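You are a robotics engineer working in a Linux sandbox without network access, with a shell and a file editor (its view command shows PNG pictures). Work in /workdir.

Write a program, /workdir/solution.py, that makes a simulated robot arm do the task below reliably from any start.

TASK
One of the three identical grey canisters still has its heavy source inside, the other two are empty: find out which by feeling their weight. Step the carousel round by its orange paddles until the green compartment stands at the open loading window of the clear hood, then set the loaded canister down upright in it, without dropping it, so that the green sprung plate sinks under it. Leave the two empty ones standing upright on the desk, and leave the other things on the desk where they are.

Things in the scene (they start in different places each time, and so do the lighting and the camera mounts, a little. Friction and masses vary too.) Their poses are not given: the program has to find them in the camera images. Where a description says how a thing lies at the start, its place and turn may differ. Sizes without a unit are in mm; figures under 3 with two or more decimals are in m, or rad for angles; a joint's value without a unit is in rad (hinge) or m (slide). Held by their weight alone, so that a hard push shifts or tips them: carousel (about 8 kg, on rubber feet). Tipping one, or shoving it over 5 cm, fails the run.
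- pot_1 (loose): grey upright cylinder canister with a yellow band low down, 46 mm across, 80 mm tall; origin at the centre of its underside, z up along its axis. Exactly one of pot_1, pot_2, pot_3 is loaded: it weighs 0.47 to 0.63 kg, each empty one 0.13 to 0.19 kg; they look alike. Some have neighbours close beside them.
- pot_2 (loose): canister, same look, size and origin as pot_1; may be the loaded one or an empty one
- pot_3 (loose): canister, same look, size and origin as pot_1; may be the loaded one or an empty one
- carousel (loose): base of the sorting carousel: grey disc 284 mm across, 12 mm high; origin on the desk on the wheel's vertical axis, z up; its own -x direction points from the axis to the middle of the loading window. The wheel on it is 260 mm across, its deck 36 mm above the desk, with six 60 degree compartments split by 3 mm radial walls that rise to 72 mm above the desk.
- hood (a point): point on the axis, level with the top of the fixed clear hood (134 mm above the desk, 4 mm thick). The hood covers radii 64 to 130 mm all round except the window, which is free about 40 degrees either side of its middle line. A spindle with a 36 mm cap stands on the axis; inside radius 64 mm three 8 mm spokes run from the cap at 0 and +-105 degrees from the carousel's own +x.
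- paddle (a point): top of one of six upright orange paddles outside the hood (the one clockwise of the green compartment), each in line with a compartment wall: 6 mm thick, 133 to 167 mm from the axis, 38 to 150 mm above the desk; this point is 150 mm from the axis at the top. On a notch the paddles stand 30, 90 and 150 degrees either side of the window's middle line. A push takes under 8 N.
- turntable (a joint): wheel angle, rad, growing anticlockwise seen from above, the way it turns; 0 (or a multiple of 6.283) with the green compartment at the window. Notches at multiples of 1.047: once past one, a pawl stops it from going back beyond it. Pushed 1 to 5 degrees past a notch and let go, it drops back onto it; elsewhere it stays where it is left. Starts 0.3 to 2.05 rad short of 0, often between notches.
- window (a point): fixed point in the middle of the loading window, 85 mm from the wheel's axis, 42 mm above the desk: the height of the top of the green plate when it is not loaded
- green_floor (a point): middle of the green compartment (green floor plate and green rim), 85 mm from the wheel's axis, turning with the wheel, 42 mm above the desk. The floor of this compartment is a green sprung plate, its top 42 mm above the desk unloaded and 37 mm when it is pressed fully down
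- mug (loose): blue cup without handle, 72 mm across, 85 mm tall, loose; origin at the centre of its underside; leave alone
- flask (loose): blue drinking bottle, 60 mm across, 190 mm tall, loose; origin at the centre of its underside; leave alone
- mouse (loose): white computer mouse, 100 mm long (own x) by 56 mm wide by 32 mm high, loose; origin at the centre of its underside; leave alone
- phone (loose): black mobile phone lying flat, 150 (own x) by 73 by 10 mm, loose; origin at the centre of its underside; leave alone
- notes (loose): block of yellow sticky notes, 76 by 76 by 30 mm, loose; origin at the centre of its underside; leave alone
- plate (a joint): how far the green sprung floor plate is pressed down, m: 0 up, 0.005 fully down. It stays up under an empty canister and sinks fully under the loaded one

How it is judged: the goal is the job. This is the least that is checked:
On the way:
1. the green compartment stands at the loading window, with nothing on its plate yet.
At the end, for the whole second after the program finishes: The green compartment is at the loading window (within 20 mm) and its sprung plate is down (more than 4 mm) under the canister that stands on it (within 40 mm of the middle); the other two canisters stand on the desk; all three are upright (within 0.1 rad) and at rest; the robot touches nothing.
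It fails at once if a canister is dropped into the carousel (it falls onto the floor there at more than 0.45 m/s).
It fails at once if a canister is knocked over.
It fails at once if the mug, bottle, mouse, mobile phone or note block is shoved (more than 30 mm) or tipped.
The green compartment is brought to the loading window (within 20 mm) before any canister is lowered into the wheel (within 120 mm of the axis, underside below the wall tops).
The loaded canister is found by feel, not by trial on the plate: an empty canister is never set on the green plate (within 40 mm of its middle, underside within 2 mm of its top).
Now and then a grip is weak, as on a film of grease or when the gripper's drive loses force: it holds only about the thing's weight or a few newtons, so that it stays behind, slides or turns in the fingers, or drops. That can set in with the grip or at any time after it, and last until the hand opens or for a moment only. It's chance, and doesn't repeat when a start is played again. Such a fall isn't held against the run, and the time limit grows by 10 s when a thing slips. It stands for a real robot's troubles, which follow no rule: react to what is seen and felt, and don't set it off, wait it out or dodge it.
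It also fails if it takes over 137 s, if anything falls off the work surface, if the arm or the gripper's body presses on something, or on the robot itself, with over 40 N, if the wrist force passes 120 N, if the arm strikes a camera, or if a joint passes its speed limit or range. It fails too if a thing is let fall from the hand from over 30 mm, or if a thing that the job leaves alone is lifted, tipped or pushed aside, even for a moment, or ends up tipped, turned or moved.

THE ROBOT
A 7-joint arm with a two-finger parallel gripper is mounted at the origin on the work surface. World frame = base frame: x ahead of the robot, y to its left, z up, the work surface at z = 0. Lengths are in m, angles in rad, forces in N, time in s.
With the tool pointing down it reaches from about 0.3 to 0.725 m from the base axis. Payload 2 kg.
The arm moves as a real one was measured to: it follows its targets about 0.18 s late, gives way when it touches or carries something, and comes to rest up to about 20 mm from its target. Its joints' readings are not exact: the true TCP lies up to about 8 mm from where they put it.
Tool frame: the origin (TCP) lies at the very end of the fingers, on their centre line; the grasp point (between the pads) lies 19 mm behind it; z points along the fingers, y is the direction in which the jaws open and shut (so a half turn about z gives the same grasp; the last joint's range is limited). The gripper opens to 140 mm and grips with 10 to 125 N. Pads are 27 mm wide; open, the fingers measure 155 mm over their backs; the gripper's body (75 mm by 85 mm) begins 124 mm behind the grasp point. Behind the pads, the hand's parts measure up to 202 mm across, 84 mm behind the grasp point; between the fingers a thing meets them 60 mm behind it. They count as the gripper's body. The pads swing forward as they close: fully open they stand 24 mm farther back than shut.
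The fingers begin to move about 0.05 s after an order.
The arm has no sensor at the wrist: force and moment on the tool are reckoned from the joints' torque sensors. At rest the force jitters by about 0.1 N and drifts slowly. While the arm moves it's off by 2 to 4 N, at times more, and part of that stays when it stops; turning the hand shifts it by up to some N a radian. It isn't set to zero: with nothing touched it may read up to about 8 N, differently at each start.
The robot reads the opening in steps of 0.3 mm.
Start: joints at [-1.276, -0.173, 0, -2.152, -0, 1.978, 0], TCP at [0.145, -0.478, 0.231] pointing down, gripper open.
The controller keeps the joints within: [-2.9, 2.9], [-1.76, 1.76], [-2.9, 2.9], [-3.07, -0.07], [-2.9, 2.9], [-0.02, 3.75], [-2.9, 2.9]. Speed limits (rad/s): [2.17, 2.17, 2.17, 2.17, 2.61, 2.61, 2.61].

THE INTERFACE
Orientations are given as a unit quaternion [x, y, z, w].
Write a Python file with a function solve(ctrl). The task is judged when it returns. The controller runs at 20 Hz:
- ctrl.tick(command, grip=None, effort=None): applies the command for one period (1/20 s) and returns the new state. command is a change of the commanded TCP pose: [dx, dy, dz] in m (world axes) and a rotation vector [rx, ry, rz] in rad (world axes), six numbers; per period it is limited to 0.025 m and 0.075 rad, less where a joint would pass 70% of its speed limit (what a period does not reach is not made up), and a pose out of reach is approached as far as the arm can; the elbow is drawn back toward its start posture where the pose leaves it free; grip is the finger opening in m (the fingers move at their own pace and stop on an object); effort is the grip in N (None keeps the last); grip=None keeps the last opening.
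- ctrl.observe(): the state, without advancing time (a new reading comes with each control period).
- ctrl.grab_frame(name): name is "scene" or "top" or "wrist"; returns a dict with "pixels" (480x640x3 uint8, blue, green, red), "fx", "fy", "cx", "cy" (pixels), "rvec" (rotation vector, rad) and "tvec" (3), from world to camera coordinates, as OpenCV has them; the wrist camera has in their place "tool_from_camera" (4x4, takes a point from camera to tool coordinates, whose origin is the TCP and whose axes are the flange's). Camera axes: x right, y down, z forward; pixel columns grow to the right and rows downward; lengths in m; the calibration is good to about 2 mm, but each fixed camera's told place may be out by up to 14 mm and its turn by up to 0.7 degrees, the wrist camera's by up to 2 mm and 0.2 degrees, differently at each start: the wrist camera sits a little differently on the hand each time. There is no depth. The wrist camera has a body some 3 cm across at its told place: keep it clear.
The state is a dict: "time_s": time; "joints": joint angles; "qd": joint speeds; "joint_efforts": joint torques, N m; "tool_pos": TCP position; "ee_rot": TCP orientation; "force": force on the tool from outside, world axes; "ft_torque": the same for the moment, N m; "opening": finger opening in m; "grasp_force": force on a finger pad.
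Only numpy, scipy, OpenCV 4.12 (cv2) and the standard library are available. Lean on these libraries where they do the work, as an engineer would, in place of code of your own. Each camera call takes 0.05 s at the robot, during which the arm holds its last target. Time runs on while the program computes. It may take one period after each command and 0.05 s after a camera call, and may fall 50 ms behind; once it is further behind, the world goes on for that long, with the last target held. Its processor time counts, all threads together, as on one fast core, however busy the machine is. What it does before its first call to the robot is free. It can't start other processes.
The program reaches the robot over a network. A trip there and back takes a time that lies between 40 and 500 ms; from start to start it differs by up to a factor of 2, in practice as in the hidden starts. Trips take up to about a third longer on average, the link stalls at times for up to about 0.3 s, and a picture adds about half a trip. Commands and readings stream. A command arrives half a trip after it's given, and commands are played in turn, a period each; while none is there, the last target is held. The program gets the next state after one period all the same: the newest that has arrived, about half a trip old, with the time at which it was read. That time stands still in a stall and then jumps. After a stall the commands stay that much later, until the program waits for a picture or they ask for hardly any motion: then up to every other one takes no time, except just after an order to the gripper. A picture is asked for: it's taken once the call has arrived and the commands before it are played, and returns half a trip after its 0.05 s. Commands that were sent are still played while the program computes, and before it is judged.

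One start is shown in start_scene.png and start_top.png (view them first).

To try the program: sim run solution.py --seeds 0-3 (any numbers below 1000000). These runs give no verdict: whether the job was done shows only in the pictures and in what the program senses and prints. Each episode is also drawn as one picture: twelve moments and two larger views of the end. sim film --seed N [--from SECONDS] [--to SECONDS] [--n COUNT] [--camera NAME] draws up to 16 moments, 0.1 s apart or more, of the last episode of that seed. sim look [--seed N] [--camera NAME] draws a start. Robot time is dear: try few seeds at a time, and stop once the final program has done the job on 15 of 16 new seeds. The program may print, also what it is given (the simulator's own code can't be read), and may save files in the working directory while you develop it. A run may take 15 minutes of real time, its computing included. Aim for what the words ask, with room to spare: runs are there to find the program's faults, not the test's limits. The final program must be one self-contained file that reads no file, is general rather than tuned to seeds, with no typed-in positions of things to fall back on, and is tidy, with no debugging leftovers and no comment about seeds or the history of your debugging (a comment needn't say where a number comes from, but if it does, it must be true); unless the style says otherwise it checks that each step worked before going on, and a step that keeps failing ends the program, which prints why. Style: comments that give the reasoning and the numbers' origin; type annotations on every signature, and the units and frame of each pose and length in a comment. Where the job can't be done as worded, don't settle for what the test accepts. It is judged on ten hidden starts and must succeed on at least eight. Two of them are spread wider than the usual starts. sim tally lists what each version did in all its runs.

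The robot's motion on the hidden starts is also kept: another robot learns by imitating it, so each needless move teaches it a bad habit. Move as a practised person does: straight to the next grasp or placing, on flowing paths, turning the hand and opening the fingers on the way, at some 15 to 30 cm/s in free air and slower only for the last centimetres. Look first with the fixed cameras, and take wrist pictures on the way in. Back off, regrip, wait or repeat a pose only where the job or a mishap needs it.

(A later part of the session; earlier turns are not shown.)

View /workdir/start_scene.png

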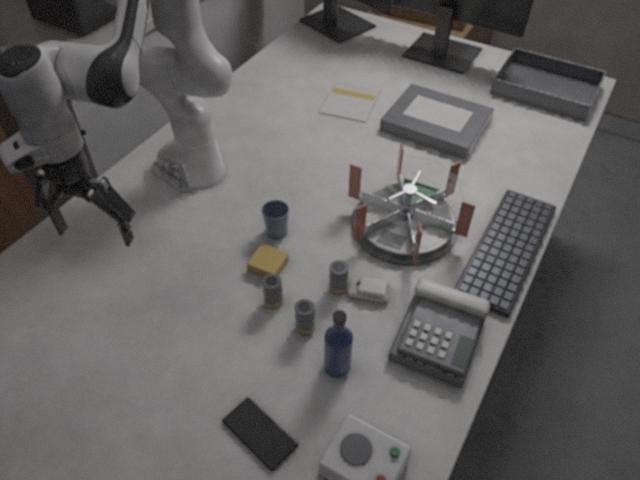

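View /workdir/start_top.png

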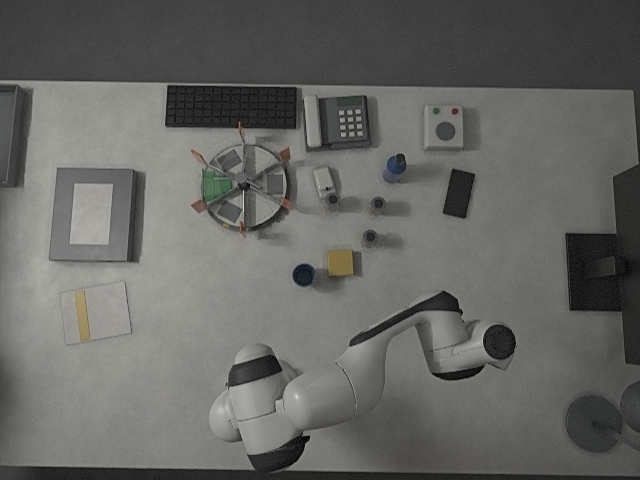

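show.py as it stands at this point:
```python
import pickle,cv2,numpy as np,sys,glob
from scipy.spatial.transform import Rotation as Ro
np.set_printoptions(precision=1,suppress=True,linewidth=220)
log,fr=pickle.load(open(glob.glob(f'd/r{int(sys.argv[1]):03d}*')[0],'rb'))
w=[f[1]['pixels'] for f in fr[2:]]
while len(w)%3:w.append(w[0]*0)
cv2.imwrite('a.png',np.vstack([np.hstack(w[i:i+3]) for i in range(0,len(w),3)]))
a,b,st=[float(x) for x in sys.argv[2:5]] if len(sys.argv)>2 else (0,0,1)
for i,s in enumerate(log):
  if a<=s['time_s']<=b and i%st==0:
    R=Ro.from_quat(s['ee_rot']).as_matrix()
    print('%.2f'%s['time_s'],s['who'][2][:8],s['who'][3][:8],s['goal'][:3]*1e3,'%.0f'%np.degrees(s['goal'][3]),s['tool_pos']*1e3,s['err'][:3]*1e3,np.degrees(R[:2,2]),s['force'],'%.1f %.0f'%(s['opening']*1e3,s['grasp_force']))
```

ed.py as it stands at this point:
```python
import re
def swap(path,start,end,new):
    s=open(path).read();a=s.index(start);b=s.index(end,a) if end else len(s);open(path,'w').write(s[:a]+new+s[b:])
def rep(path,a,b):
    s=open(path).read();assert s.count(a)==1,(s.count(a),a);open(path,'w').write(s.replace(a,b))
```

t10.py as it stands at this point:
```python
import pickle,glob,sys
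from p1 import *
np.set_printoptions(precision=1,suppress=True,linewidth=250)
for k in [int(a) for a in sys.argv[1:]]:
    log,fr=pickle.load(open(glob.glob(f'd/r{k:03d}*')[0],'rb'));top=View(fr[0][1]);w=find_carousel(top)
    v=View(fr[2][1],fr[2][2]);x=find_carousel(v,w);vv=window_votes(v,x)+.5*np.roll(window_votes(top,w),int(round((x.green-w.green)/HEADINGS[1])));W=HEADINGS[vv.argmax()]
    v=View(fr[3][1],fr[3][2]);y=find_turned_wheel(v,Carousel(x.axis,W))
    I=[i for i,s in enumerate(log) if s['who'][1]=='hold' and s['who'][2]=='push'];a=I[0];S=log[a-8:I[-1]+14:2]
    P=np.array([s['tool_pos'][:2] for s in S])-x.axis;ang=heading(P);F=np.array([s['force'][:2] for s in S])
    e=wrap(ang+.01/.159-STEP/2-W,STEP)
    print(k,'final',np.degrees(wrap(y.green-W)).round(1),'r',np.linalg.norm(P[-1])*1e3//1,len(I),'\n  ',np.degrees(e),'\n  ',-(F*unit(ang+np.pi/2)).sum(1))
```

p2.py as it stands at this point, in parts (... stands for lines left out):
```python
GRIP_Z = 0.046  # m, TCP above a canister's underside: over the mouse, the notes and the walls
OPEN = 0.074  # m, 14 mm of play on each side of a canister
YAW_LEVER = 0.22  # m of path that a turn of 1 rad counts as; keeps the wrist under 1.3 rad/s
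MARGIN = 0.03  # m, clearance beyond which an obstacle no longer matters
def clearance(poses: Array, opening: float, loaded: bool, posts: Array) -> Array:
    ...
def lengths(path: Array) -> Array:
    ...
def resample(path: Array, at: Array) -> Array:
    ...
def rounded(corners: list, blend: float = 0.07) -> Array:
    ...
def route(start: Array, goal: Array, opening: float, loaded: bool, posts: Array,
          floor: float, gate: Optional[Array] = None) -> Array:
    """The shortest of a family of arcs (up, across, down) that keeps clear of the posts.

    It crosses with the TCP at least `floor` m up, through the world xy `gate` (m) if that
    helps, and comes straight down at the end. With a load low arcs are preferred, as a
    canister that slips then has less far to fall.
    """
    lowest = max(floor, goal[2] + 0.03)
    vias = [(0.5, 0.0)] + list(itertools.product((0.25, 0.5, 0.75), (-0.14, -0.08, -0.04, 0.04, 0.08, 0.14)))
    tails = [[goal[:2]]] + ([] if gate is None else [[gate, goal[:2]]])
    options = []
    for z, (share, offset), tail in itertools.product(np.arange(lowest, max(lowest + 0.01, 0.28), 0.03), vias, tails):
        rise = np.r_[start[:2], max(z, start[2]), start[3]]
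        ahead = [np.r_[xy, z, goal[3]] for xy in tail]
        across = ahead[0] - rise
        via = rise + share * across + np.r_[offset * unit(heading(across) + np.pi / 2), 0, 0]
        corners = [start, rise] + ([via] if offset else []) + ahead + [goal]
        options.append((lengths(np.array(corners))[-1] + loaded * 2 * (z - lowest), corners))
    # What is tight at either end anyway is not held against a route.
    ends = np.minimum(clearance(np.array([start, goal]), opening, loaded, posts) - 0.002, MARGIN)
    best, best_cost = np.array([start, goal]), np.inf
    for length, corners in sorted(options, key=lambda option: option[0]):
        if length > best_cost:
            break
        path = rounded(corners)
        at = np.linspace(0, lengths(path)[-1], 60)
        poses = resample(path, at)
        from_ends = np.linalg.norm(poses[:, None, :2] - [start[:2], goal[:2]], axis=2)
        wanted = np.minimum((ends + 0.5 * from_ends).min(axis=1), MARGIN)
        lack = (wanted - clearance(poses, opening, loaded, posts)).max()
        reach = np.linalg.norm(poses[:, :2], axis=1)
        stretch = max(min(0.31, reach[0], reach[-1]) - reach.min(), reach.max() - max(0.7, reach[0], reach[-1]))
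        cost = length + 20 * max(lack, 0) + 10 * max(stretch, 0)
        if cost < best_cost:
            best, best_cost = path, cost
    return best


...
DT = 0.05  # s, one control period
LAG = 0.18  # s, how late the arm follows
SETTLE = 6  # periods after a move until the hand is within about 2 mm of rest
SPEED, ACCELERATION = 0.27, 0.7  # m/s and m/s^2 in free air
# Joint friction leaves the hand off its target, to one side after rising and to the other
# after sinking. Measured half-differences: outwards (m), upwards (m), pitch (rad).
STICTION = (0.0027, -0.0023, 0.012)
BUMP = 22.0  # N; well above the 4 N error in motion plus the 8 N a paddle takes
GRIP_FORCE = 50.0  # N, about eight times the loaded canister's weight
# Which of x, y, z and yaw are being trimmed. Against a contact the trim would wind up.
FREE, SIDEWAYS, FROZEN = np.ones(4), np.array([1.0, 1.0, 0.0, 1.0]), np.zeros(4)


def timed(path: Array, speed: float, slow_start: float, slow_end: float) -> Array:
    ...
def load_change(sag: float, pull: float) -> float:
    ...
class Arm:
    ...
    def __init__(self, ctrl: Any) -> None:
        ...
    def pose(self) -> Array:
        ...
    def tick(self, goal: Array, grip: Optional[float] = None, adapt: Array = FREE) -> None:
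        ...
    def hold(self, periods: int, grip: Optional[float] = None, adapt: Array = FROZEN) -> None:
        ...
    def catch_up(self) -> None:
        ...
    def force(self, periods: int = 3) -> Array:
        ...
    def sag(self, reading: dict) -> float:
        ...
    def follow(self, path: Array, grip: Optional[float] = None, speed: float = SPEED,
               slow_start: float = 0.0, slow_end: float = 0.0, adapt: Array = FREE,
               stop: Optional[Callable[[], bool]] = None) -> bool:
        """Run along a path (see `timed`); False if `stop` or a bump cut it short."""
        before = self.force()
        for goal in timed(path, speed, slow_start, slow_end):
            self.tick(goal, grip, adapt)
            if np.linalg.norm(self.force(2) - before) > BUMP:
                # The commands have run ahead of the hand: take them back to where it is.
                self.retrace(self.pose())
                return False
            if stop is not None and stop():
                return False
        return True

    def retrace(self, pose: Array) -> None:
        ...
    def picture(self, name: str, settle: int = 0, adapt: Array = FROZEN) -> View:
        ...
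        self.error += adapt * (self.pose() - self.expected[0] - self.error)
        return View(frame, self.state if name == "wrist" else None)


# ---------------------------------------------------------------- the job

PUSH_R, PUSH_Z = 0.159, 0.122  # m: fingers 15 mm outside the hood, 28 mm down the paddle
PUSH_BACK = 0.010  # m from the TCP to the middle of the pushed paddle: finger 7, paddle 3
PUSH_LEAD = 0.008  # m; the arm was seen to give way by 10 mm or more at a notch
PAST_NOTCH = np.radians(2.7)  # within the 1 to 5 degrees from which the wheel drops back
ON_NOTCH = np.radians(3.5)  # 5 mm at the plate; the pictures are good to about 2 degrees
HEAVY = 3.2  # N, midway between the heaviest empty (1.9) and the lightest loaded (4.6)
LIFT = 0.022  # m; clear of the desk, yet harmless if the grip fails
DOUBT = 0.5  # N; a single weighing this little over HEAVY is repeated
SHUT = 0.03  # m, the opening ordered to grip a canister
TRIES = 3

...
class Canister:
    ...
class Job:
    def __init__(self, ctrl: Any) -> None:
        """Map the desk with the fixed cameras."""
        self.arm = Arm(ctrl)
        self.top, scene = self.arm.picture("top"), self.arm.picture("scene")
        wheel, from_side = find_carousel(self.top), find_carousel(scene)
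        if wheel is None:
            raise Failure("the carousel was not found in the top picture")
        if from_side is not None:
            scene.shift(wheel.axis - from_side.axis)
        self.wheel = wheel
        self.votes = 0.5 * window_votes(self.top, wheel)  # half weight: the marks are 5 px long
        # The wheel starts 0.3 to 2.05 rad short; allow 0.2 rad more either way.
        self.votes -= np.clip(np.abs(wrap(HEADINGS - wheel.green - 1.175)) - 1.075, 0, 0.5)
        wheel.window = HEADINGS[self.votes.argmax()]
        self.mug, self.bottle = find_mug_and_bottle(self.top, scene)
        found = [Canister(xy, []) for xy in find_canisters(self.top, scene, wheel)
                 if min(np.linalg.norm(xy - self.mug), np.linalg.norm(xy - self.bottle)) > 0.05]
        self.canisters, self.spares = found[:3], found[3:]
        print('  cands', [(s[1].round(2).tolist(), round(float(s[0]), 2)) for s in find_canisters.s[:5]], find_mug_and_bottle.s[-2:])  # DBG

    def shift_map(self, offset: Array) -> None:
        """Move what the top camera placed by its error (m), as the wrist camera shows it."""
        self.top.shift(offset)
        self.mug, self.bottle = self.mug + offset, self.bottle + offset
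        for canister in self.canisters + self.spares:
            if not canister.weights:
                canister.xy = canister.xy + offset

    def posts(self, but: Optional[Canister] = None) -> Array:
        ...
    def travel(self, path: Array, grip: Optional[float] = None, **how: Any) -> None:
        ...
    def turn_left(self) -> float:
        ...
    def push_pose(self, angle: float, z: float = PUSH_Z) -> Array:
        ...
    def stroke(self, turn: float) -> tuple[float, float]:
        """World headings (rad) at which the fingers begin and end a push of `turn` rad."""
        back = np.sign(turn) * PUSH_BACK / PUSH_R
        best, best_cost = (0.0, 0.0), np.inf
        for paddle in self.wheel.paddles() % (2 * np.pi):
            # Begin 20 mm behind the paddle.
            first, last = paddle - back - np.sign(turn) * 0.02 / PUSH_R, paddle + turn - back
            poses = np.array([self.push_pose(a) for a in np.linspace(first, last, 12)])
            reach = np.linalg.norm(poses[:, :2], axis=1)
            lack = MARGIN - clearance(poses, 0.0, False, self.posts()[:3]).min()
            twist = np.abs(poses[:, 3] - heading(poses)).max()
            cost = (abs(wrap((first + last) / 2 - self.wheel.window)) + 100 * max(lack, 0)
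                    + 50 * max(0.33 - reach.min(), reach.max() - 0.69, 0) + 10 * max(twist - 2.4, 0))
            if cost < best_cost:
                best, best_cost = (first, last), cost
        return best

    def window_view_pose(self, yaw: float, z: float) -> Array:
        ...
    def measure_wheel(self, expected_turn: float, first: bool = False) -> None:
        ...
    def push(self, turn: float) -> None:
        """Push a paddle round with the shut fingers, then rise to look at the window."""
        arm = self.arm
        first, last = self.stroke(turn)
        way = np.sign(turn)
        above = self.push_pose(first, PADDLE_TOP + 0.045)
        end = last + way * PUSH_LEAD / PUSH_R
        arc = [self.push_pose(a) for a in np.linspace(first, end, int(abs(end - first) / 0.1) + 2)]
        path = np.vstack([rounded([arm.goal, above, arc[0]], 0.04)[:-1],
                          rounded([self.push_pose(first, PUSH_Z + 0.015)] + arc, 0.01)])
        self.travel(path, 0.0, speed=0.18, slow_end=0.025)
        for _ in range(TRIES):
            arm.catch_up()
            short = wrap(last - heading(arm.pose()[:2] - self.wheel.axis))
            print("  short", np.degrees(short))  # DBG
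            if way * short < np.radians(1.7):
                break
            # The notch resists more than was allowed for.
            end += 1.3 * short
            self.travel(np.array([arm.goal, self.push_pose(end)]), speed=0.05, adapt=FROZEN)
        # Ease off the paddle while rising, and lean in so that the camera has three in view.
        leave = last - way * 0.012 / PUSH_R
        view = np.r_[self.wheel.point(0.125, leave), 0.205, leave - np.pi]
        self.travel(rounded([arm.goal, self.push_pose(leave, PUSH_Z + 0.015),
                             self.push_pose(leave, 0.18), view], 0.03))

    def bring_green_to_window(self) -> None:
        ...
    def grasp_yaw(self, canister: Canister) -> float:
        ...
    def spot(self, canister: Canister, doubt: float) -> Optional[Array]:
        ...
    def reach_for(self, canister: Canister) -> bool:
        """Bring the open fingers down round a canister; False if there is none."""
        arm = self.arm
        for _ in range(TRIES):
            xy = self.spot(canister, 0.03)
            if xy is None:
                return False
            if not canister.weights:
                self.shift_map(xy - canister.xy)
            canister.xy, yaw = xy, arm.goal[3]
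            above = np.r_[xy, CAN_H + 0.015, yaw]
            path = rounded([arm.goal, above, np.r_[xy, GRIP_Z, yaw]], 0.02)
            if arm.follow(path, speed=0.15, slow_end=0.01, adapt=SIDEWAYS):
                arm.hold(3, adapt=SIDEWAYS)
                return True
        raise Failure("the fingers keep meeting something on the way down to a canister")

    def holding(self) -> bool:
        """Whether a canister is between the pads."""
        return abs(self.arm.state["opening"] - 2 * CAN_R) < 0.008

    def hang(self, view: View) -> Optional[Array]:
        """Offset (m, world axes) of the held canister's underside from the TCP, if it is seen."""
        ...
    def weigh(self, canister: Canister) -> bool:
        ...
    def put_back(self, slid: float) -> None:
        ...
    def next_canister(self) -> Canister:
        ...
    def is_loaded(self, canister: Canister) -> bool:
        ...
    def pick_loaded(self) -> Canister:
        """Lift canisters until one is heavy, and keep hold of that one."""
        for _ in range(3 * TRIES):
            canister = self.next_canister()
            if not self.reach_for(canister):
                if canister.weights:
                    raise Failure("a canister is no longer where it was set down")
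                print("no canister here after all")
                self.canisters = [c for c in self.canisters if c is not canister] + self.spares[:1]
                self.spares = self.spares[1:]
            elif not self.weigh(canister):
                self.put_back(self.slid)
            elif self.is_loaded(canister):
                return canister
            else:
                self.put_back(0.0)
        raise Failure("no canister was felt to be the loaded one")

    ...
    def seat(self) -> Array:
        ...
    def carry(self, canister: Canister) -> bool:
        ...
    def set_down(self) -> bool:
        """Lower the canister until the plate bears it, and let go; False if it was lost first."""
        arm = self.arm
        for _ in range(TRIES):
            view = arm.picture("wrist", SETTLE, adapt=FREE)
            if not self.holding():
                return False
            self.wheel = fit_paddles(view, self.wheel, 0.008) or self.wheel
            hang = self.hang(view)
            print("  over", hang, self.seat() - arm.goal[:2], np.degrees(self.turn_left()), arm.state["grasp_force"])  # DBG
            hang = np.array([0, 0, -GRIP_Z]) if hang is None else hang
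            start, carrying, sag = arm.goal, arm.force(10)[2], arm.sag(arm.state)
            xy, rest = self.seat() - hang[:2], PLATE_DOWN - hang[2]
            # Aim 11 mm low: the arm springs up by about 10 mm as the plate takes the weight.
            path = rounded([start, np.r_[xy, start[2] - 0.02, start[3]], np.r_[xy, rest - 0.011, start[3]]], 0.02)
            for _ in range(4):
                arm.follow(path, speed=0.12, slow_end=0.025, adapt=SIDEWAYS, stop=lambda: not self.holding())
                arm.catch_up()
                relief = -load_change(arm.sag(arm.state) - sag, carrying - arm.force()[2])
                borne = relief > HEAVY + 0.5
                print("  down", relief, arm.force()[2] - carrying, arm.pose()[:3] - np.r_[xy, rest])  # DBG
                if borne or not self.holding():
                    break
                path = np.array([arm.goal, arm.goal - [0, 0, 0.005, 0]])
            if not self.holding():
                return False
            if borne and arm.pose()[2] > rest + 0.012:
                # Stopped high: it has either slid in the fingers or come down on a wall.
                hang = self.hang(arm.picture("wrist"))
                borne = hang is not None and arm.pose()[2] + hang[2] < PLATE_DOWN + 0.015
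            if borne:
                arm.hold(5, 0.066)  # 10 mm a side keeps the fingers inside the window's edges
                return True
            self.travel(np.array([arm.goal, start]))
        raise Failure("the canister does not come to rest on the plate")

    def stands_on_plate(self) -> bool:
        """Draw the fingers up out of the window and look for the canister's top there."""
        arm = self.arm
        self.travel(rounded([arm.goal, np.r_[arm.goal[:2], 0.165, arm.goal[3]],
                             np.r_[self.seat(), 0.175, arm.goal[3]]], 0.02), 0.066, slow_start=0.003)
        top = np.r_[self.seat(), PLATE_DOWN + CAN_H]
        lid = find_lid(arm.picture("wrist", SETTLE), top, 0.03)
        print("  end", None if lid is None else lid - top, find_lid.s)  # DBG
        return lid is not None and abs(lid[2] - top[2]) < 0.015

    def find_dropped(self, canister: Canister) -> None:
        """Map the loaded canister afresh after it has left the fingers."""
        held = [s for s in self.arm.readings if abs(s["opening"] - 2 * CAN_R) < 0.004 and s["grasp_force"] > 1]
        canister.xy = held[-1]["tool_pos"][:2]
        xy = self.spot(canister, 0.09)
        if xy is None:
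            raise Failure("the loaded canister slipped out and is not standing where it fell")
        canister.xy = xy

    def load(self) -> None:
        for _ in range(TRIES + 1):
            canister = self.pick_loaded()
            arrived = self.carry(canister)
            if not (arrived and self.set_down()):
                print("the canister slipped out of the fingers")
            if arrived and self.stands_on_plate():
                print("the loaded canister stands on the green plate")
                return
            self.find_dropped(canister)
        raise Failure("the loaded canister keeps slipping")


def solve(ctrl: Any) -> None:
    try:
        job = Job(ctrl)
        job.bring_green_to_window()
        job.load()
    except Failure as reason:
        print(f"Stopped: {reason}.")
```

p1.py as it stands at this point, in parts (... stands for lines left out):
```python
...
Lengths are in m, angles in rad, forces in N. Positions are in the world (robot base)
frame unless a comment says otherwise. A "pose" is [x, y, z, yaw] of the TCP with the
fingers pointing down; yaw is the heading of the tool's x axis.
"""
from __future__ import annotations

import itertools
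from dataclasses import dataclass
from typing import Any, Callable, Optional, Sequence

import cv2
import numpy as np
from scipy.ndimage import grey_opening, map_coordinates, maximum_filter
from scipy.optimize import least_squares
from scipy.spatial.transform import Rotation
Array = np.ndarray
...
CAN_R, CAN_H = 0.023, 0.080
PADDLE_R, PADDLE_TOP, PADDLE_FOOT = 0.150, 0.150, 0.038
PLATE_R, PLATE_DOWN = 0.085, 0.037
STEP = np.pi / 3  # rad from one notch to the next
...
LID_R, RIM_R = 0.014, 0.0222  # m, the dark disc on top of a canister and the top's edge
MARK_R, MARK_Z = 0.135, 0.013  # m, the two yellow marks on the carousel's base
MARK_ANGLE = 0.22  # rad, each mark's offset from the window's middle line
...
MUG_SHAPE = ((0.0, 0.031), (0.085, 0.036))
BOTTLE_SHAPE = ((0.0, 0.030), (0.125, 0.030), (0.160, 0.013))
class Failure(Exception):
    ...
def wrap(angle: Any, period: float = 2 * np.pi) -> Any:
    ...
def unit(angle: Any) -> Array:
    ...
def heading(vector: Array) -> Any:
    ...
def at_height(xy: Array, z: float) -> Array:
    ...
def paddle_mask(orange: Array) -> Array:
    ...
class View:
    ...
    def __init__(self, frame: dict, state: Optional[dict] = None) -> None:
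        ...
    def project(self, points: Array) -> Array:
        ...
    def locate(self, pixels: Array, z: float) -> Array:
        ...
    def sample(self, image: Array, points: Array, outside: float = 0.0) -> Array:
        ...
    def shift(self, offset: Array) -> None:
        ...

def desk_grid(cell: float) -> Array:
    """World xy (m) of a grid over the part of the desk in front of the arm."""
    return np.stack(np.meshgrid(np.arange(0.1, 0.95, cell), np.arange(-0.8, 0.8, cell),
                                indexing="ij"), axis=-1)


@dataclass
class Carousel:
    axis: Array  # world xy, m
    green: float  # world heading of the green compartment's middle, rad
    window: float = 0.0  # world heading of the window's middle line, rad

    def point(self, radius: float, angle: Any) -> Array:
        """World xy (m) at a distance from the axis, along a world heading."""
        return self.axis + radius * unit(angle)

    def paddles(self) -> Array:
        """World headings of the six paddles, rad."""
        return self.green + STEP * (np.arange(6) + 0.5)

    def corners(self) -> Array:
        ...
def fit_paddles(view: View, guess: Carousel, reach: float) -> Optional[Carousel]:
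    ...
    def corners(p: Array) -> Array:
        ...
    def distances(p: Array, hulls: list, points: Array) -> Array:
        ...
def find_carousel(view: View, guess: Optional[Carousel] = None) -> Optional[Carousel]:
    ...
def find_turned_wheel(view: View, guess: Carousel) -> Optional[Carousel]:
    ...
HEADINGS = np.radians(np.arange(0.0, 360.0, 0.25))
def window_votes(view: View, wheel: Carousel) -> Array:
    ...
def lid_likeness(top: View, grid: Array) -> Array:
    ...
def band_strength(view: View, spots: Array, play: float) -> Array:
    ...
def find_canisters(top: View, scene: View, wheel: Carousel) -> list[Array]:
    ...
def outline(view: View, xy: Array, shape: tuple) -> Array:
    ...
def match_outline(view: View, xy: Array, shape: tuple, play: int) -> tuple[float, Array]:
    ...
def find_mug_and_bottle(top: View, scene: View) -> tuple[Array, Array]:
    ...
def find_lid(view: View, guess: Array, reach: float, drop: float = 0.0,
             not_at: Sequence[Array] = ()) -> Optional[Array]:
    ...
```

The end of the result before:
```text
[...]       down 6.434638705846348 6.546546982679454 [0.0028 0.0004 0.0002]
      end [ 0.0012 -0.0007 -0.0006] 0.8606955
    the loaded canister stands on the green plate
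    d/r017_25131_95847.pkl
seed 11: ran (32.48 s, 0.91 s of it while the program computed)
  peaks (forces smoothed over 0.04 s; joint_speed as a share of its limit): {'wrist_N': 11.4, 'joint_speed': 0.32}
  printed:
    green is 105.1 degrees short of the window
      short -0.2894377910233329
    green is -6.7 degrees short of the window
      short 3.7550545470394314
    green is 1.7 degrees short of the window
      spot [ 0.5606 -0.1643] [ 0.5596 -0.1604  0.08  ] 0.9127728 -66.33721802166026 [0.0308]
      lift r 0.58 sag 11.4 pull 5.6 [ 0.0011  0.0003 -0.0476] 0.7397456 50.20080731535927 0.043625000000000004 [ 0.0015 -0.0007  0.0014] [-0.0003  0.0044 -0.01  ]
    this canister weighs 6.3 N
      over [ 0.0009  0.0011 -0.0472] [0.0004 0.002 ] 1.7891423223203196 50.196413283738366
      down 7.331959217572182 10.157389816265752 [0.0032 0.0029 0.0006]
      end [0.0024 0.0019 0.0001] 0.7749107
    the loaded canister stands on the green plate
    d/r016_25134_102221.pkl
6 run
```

```bash
cd /workdir; sed -i "s/I=\[i for i,s in enumerate(log) if s\['who'\]\[1\]=='hold' and s\['who'\]\[2\]=='push'\]/I=[i for i,s in enumerate(log[:fr[3][3]]) if s['who'][1]=='hold' and 'push' in s['who'][2:4]]/; s/a-8:I\[-1\]+14:2/a-8:I[-1]+12/" t10.py; python3 t10.py 12 13 14 15 16 17; python3 show.py 15
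```

View /workdir/a.png

```text
12 final 1.0 r 159.0 12 
   [-6.6 -5.1 -3.4 -1.8 -0.3  0.2  0.1  0.2  0.4  0.5  0.6  0.7  0.7  0.8  0.9  1.   1.   1.   1.   1.   1.   1.   1.   1.   1.   1.   1.   1.   1.   1.   1. ] 
   [ 8.9  8.8  8.3  8.4 10.2 13.  10.3 10.5 11.1 12.3 12.3 11.7 13.1 12.2 12.2 12.2 12.3 12.2 12.1 12.  11.9 12.1 12.  12.  12.1 11.9 12.1 11.9 11.9 12.  12.1]
13 final 0.8 r 160.0 15 
   [-5.5 -3.9 -2.4 -1.  -0.4 -0.3 -0.3 -0.1 -0.   0.1  0.2  0.6  1.1  1.4  1.7  1.9  2.2  2.4  2.5  2.7  2.8  2.9  3.   3.   3.   3.1  3.1  3.1  3.1  3.1  3.1  3.1  3.1  3.1] 
   [ 6.9  6.2  3.8  6.1 10.1  9.2  8.5  9.8 10.6 10.6 10.2  9.3 10.1 10.3  9.7  9.3  9.4  9.3  8.7  8.9  8.6  8.5  8.5  9.   9.1  8.9  9.1  9.1  9.   9.   8.7  8.7  8.2  7.7]
14 final 1.0 r 165.0 15 
   [-9.1 -7.3 -5.6 -4.1 -2.8 -1.6 -0.6  0.3  1.   1.3  1.5  1.9  2.2  2.6  3.   3.3  3.5  3.7  3.9  4.1  4.2  4.3  4.4  4.5  4.5  4.5  4.5  4.5  4.5  4.5  4.5  4.5  4.3  4.1] 
   [ 7.2  5.6  6.4  5.4  4.3  5.   4.9  7.4 10.   9.2  8.4  7.6  8.1  8.7  8.4  8.9  8.5  7.4  7.1  7.4  7.1  7.6  7.3  7.7  7.3  7.8  7.7  7.6  7.6  7.2  7.   6.9  5.3  4.8]
15 final 7.3 r 160.0 13 
   [-5.4 -4.2 -3.1 -2.4 -1.8 -1.6 -1.5 -1.4 -1.1 -1.  -0.7 -0.3  0.3  0.8  1.2  1.7  2.1  2.4  2.6  2.7  2.8  2.9  3.1  3.2  3.4  3.8  4.1  4.3  4.4  4.6  4.8  4.9] 
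   [3.1 1.  3.1 5.3 5.4 6.8 8.1 7.7 6.7 6.5 7.1 6.  3.6 4.9 5.9 5.  5.8 5.4 5.6 5.3 5.4 3.9 4.7 5.3 2.1 0.8 2.2 2.5 3.4 2.3 0.9 0.2]
16 final 6.7 r 163.0 9 
   [-3.6 -2.8 -2.3 -1.7 -1.2 -0.9 -0.5 -0.1  0.2  0.6  0.8  1.1  1.4  1.8  2.1  2.6  3.   3.2  3.4  3.6  3.9  4.2  4.4  4.5  4.5  4.5  4.6  4.7] 
   [7.5 8.8 5.2 6.3 7.2 6.3 6.6 6.  5.3 5.9 7.6 7.7 6.6 5.4 3.6 5.5 4.4 3.8 3.7 3.  3.2 3.7 3.5 4.2 4.  4.  4.3 4.1]
17 final -0.6 r 160.0 14 
   [-8.3 -6.6 -5.  -3.5 -2.3 -1.3 -0.8 -0.7 -0.6 -0.3 -0.1  0.1  0.3  0.6  1.1  1.6  2.   2.3  2.6  2.9  3.1  3.2  3.3  3.4  3.5  3.5  3.5  3.5  3.5  3.5  3.5  3.5  3.5] 
   [ 7.6  6.5  6.8  7.5  6.6  8.8 11.8 10.4 11.3 11.8 11.6 12.3 12.1 11.4 11.1 11.1 10.3  9.9  9.2  8.6  9.5  9.5  9.4  9.4 10.1 10.  10.1 10.2 10.3  9.9 10.1 10.4  8.9]
```

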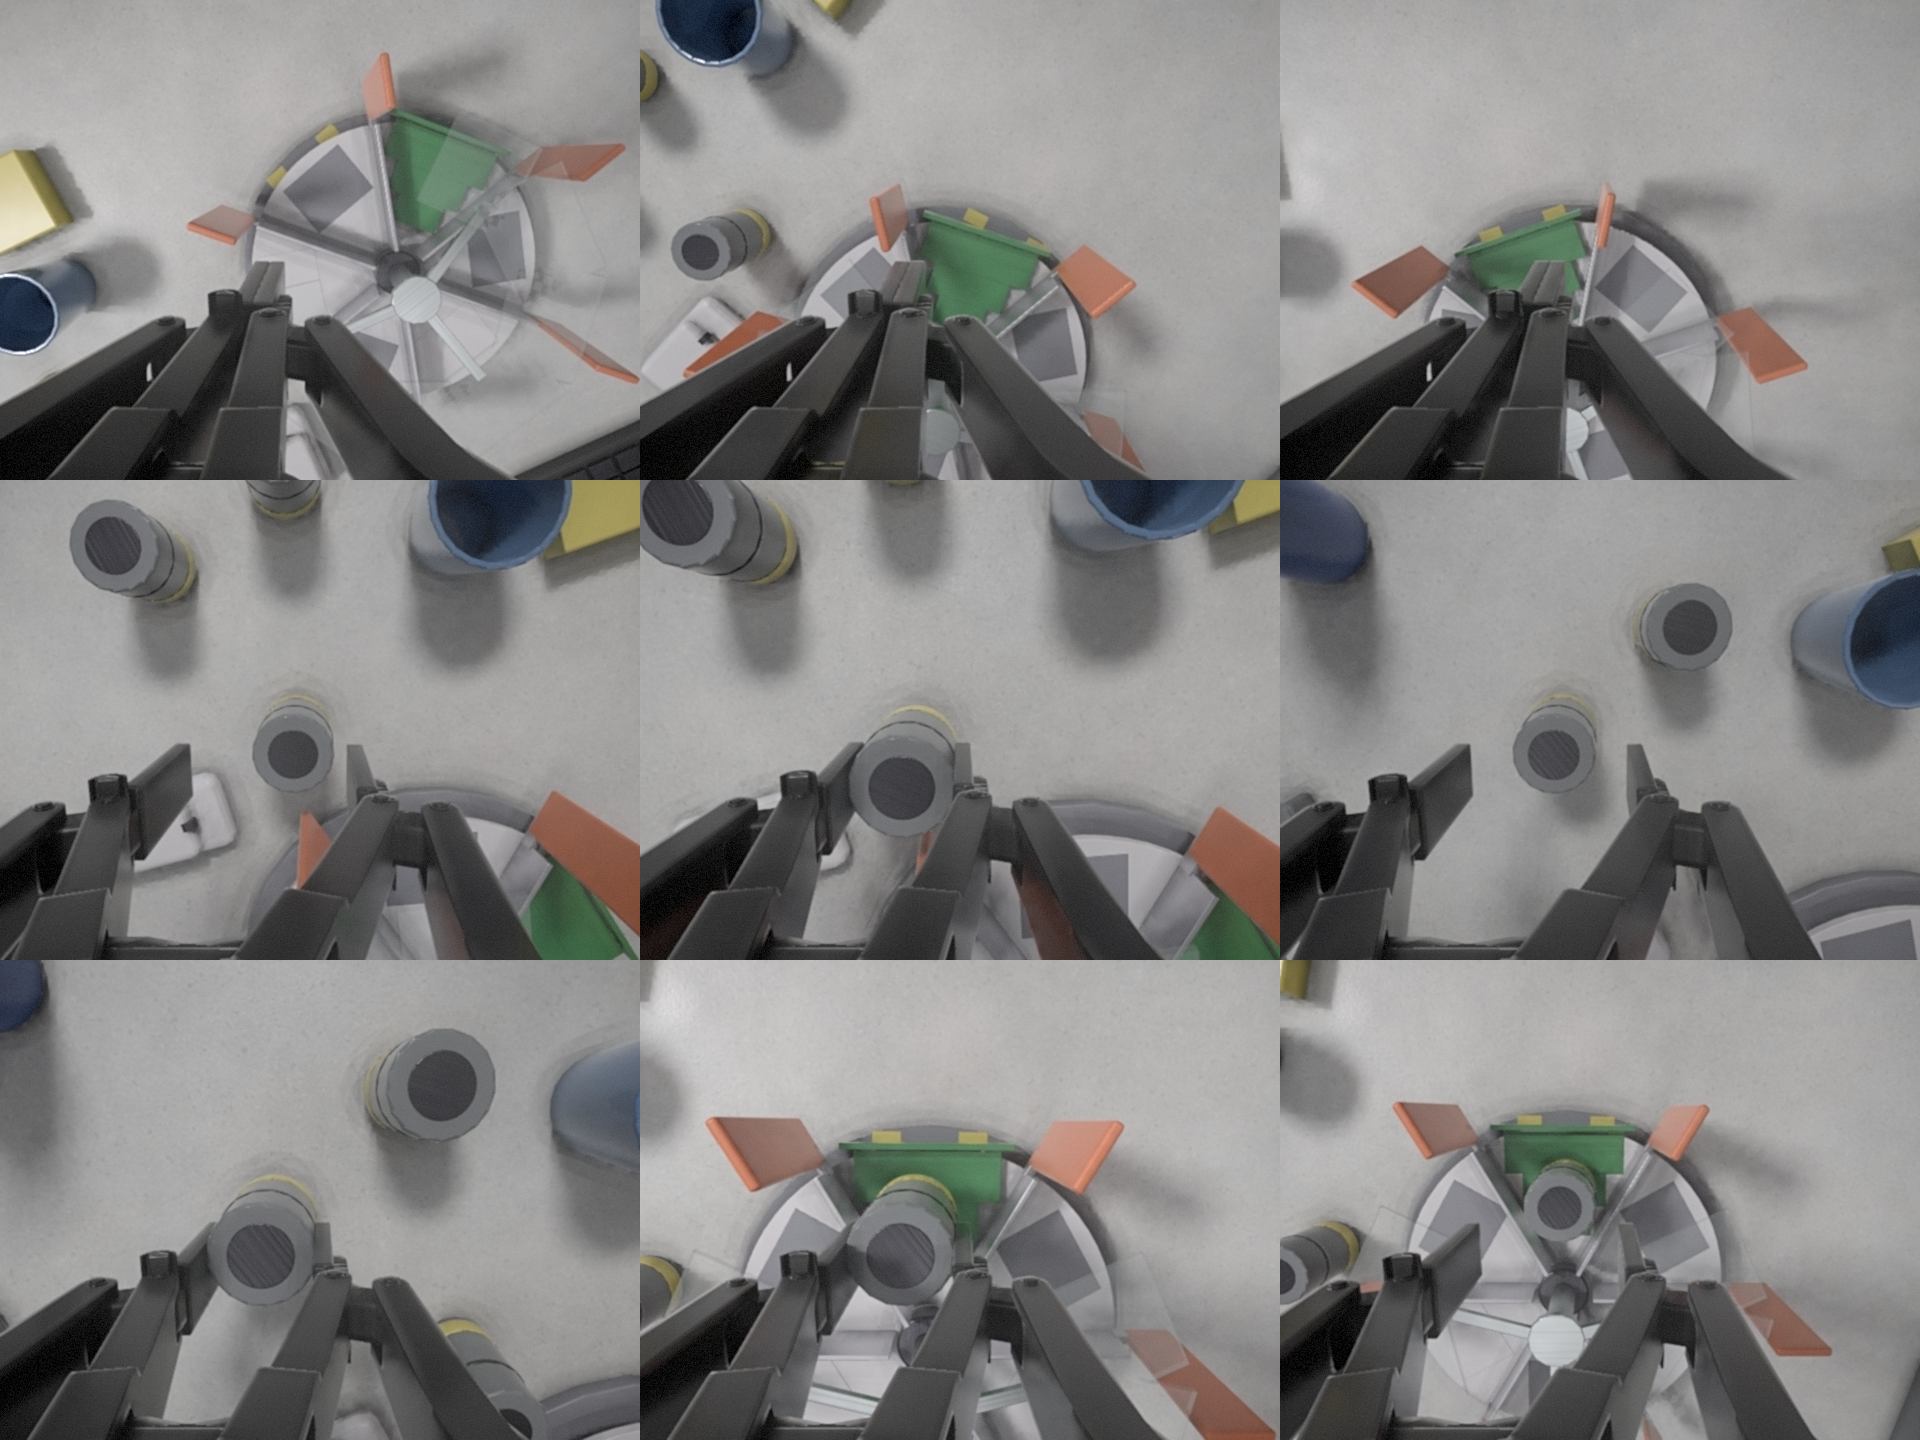

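```bash
cd /workdir; cat > e9.py <<'E'
from ed import *
f='p2.py'
swap(f,"PUSH_BACK =","ON_NOTCH =",'''PUSH_BACK = 0.012  # m from the TCP to the middle of the pushed paddle, as felt at the notches
PUSH_LEAD = 0.005  # m ordered beyond the end, as the arm gives way under the notch's resistance
PAST_NOTCH = np.radians(2.5)  # within the 1 to 5 degrees from which the wheel drops back
''')
rep(f,"end = last + way * PUSH_LEAD / PUSH_R","end = last + (turn > 0) * PUSH_LEAD / PUSH_R")
rep(f,"way * short < np.radians(1.7)","way * short < PAST_NOTCH + np.radians(0.5)")
rep(f,"end += 1.3 * short","end += 0.8 * short")
rep(f,"self.travel(path, 0.0, speed=0.18, slow_end=0.025)","self.travel(path, 0.0, speed=0.18, slow_end=0.025, bump=30.0)")
rep(f,"BUMP = 22.0  # N; well above the 4 N error in motion plus the 8 N a paddle takes","BUMP = 20.0  # N; well above the error that moving and turning the hand put into the force")
rep(f,"               stop: Optional[Callable[[], bool]] = None) -> bool:","               bump: float = BUMP, stop: Optional[Callable[[], bool]] = None) -> bool:")
rep(f,"False if `stop` or a bump cut it short","False if `stop` or a force of `bump` N cut it short")
rep(f,"before) > BUMP","before) > bump")
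rep(f,"reach.max() - max(0.7, reach[0], reach[-1]))","\n                      (reach - np.minimum(0.81 - 0.5 * poses[:, 2], max(0.7, reach[0], reach[-1]))).max())")
rep(f,"reach.min(), \n","reach.min(),\n")
rep(f,"        reach = np.linalg.norm(poses[:, :2], axis=1)\n        stretch","        # Stay within the arm's reach, which shrinks with height.\n        reach = np.linalg.norm(poses[:, :2], axis=1)\n        stretch")
swap(f,"@dataclass\nclass Canister","class Job",'''@dataclass
class Canister:
    xy: Array  # world, m
    weights: list[float] = field(default_factory=list)  # N, one for each good lift
    handled: bool = False  # once gripped, it may have left the place the top camera saw it at


''')
rep('p1.py',"import dataclass","import dataclass, field")
rep(f,"Canister(xy, [])","Canister(xy)")
rep(f,"            if not canister.weights:\n                canister.xy = canister.xy + offset","            if not canister.handled:\n                canister.xy = canister.xy + offset")
swap(f,"    def spot(","    def holding",'''    def sight(self, canister: Canister, look: Array, doubt: float) -> Optional[Array]:
        """Go to the pose `look`; the canister's world xy (m), if within `doubt` m of its mapped place."""
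        arm = self.arm
        straight_up = np.linalg.norm((look - arm.goal)[[0, 1, 3]] * [1, 1, YAW_LEVER]) < 0.02
        self.travel(np.array([arm.goal, look]) if straight_up
                    else route(arm.goal, look, OPEN, False, self.posts(), floor=0.13), OPEN)
        view = arm.picture("wrist", SETTLE, adapt=FREE)
        others = [c.xy for c in self.canisters if c is not canister]
        lid = find_lid(view, np.r_[canister.xy, CAN_H], doubt, not_at=others)
        print("  spot", canister.xy, lid, find_lid.s, np.degrees(look[3]), clearance(np.array([np.r_[canister.xy, GRIP_Z, look[3]]]), OPEN, False, self.posts(canister)))  # DBG
        if lid is None or abs(lid[2] - CAN_H) > 0.02:
            return None
        # The known height places it better than its apparent size does.
        return view.locate(view.project(lid), CAN_H)

    def reach_for(self, canister: Canister) -> bool:
        """Bring the open fingers down round a canister; False if there is none."""
        arm = self.arm
        for _ in range(TRIES):
            yaw = self.grasp_yaw(canister)
            # Look from as low as the map's remaining error allows beside the tall things.
            looks = np.array([np.r_[canister.xy, z, yaw] for z in np.arange(0.12, 0.23, 0.015)])
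            roomy = clearance(looks, OPEN, False, self.posts(canister)) > 0.018
            xy = self.sight(canister, looks[roomy.argmax() if roomy.any() else -1], 0.03)
            if xy is None:
                return False
            if not canister.handled:
                self.shift_map(xy - canister.xy)
            canister.xy, canister.handled = xy, True
            path = rounded([arm.goal, np.r_[xy, CAN_H + 0.015, yaw], np.r_[xy, GRIP_Z, yaw]], 0.02)
            if arm.follow(path, speed=0.15, slow_end=0.01, adapt=SIDEWAYS):
                arm.hold(3, adapt=SIDEWAYS)
                return True
        raise Failure("the fingers keep meeting something on the way down to a canister")

''')
rep(f,"                if canister.weights:\n                    raise","                if canister.handled:\n                    raise")
swap(f,"    def stands_on_plate","def solve",'''    def stands_on_plate(self) -> bool:
        """Draw the fingers up out of the window and look for the canister's top there."""
        arm = self.arm
        z, yaw = max(arm.goal[2], 0.175), arm.goal[3]
        self.travel(rounded([arm.goal, np.r_[arm.goal[:2], z, yaw], np.r_[self.seat(), z, yaw]], 0.02),
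                    RELEASE, slow_start=0.003)
        top = np.r_[self.seat(), PLATE_DOWN + CAN_H]
        lid = find_lid(arm.picture("wrist", SETTLE), top, 0.03)
        print("  end", None if lid is None else lid - top, find_lid.s)  # DBG
        return lid is not None and abs(lid[2] - top[2]) < 0.015

    def fall_place(self) -> Array:
        """World xy (m) where a canister that has just left the fingers should have landed."""
        readings = self.arm.readings
        last = max(i for i, s in enumerate(readings)
                   if abs(s["opening"] - 2 * CAN_R) < 0.004 and s["grasp_force"] > 1)
        now, before = readings[last], readings[last - 3]
        velocity = (now["tool_pos"] - before["tool_pos"]) / max(now["time_s"] - before["time_s"], DT)
        fall_time = np.sqrt(2 * max(now["tool_pos"][2] - CAN_H, 0.0) / 9.81)
        return (now["tool_pos"] + velocity * fall_time)[:2]

    def find_dropped(self, canister: Canister) -> None:
        """Map the loaded canister afresh, searching round the place where it fell."""
        yaw = self.arm.goal[3]
        # The fingers hide what lies beyond them, so stand off; the second look sees farther.
        for ahead in (0.04, 0.12):
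            xy = canister.xy + ahead * unit(yaw)
            xy = unit(heading(xy)) * np.clip(np.linalg.norm(xy), 0.32, 0.69)
            found = self.sight(canister, np.r_[xy, 0.225, yaw], 0.11)
            if found is not None:
                canister.xy = found
                return
        raise Failure("the loaded canister is not on the plate, nor standing on the desk where it fell")

    def load(self) -> None:
        """Find the loaded canister and stand it on the plate, fetching it again if it slips out."""
        for _ in range(TRIES + 1):
            canister = self.pick_loaded()
            if self.carry(canister) and self.set_down():
                canister.xy = self.seat()
            else:
                print("the canister slipped out of the fingers")
                canister.xy = self.fall_place()
            if np.linalg.norm(canister.xy - self.seat()) < 0.06 and self.stands_on_plate():
                print("the loaded canister stands on the green plate")
                return
            self.find_dropped(canister)
        raise Failure("the loaded canister keeps slipping")


''')
rep(f,"arm.hold(5, 0.066)  # 10 mm a side keeps the fingers inside the window's edges","arm.hold(5, RELEASE)")
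rep(f,"TRIES = 3\n","RELEASE = 0.066  # m; 10 mm a side keeps the fingers well inside the window's edges\nTRIES = 3\n")
rep(f,"0.05]\n        self.canisters" if False else "self.bottle)) > 0.05]","self.bottle)) > 0.05]")
E
python3 e9.py; cat > inj.py <<'E'

_tick=_Rec.tick
_n={'k':0,'left':0}
def _t(s,cmd,grip=None,effort=None):
    import sys
    f=sys._getframe(1);a=f.f_locals['self'];names=[]
    while f: names.append(f.f_code.co_name); f=f.f_back
    if 'carry' in names:
        _n['k']+=1
        if _n['k']==AT: _n['left']=4
    if _n['left']>0:
        _n['left']-=1;grip=0.052 if _n['left'] else SHUT;effort=50.
    st=s.c.tick(cmd,grip,effort);s.log.append(dict(st,goal=a.goal.copy(),sent=a.sent.copy(),err=a.error.copy(),grip=grip,delay=a.delay,who=names[:6]));return st
_Rec.tick=_t
E
cat p1.py p2.py wrap.py > dev.py; (cat dev.py inj.py; echo AT=5) > dev_a.py; (cat dev.py inj.py; echo AT=24) > dev_b.py; sim run dev_a.py --seeds 27| grep -v "cands\|votes"; sim run dev_b.py --seeds 11 | grep -v "cands\|votes"
```

```text
seed 27: ran (23.29 s, 0.72 s of it while the program computed)
  peaks (forces smoothed over 0.04 s; joint_speed as a share of its limit): {'wrist_N': 8.34, 'joint_speed': 0.34}
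  printed:
    green is 24.0 degrees short of the window
      short 0.6397097812058108
    green is -0.3 degrees short of the window
      spot [ 0.4555 -0.102 ] [ 0.4528 -0.0967  0.0797] 0.89772487 37.37313468579834 [0.0359]
      lift r 0.46 sag 10.7 pull 5.7 [ 0.0006  0.0023 -0.0431] 0.7223083 50.00890926428838 0.043974000000000006 [-0.0016 -0.0027 -0.0026] [-0.0045 -0.0011 -0.0133]
    this canister weighs 6.0 N
      over [-0.0037 -0.0005 -0.0728] [0.0004 0.0025] -0.5410971224020732 52.82284307744703
      down 6.681302471436476 6.022358736010171 [ 0.     -0.0003  0.001 ]
      end [-0.0032  0.0013 -0.0029] 0.8919634
    the loaded canister stands on the green plate
    d/r018_30212_127172.pkl
seed 27 drawn, picture: /workdir/pics/film_19_27.png
1 run
seed 11: ran (26.78 s, 0.92 s of it while the program computed)
  peaks (forces smoothed over 0.04 s; joint_speed as a share of its limit): {'wrist_N': 11.21, 'joint_speed': 0.49}
  printed:
    green is 105.1 degrees short of the window
      short -0.1248346044780274
    green is 2.0 degrees short of the window
      spot [ 0.5606 -0.1643] [ 0.5602 -0.1575  0.0818] 0.94475055 53.66460215554876 [0.0423]
      lift r 0.58 sag 11.2 pull 5.9 [-0.002  -0.0018 -0.0475] 0.81411564 50.83040565266856 0.043625000000000004 [ 0.0026 -0.0014  0.0011] [-0.0005  0.0024 -0.0102]
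    this canister weighs 6.3 N
    the canister slipped out of the fingers
      spot [ 0.5594 -0.1084] None 0.30065897 9.9525541053304 [-0.006]
      spot [ 0.5594 -0.1084] [ 0.5508 -0.2095  0.0913] 0.35061365 9.9525541053304 [-0.006]
      spot [ 0.5488 -0.2138] None 0.28400564 53.72058273817545 [-0.0073]
    Stopped: a canister is no longer where it was set down.
    d/r019_31170_102221.pkl
seed 11 drawn, picture: /workdir/pics/film_20_11.png
1 run
```

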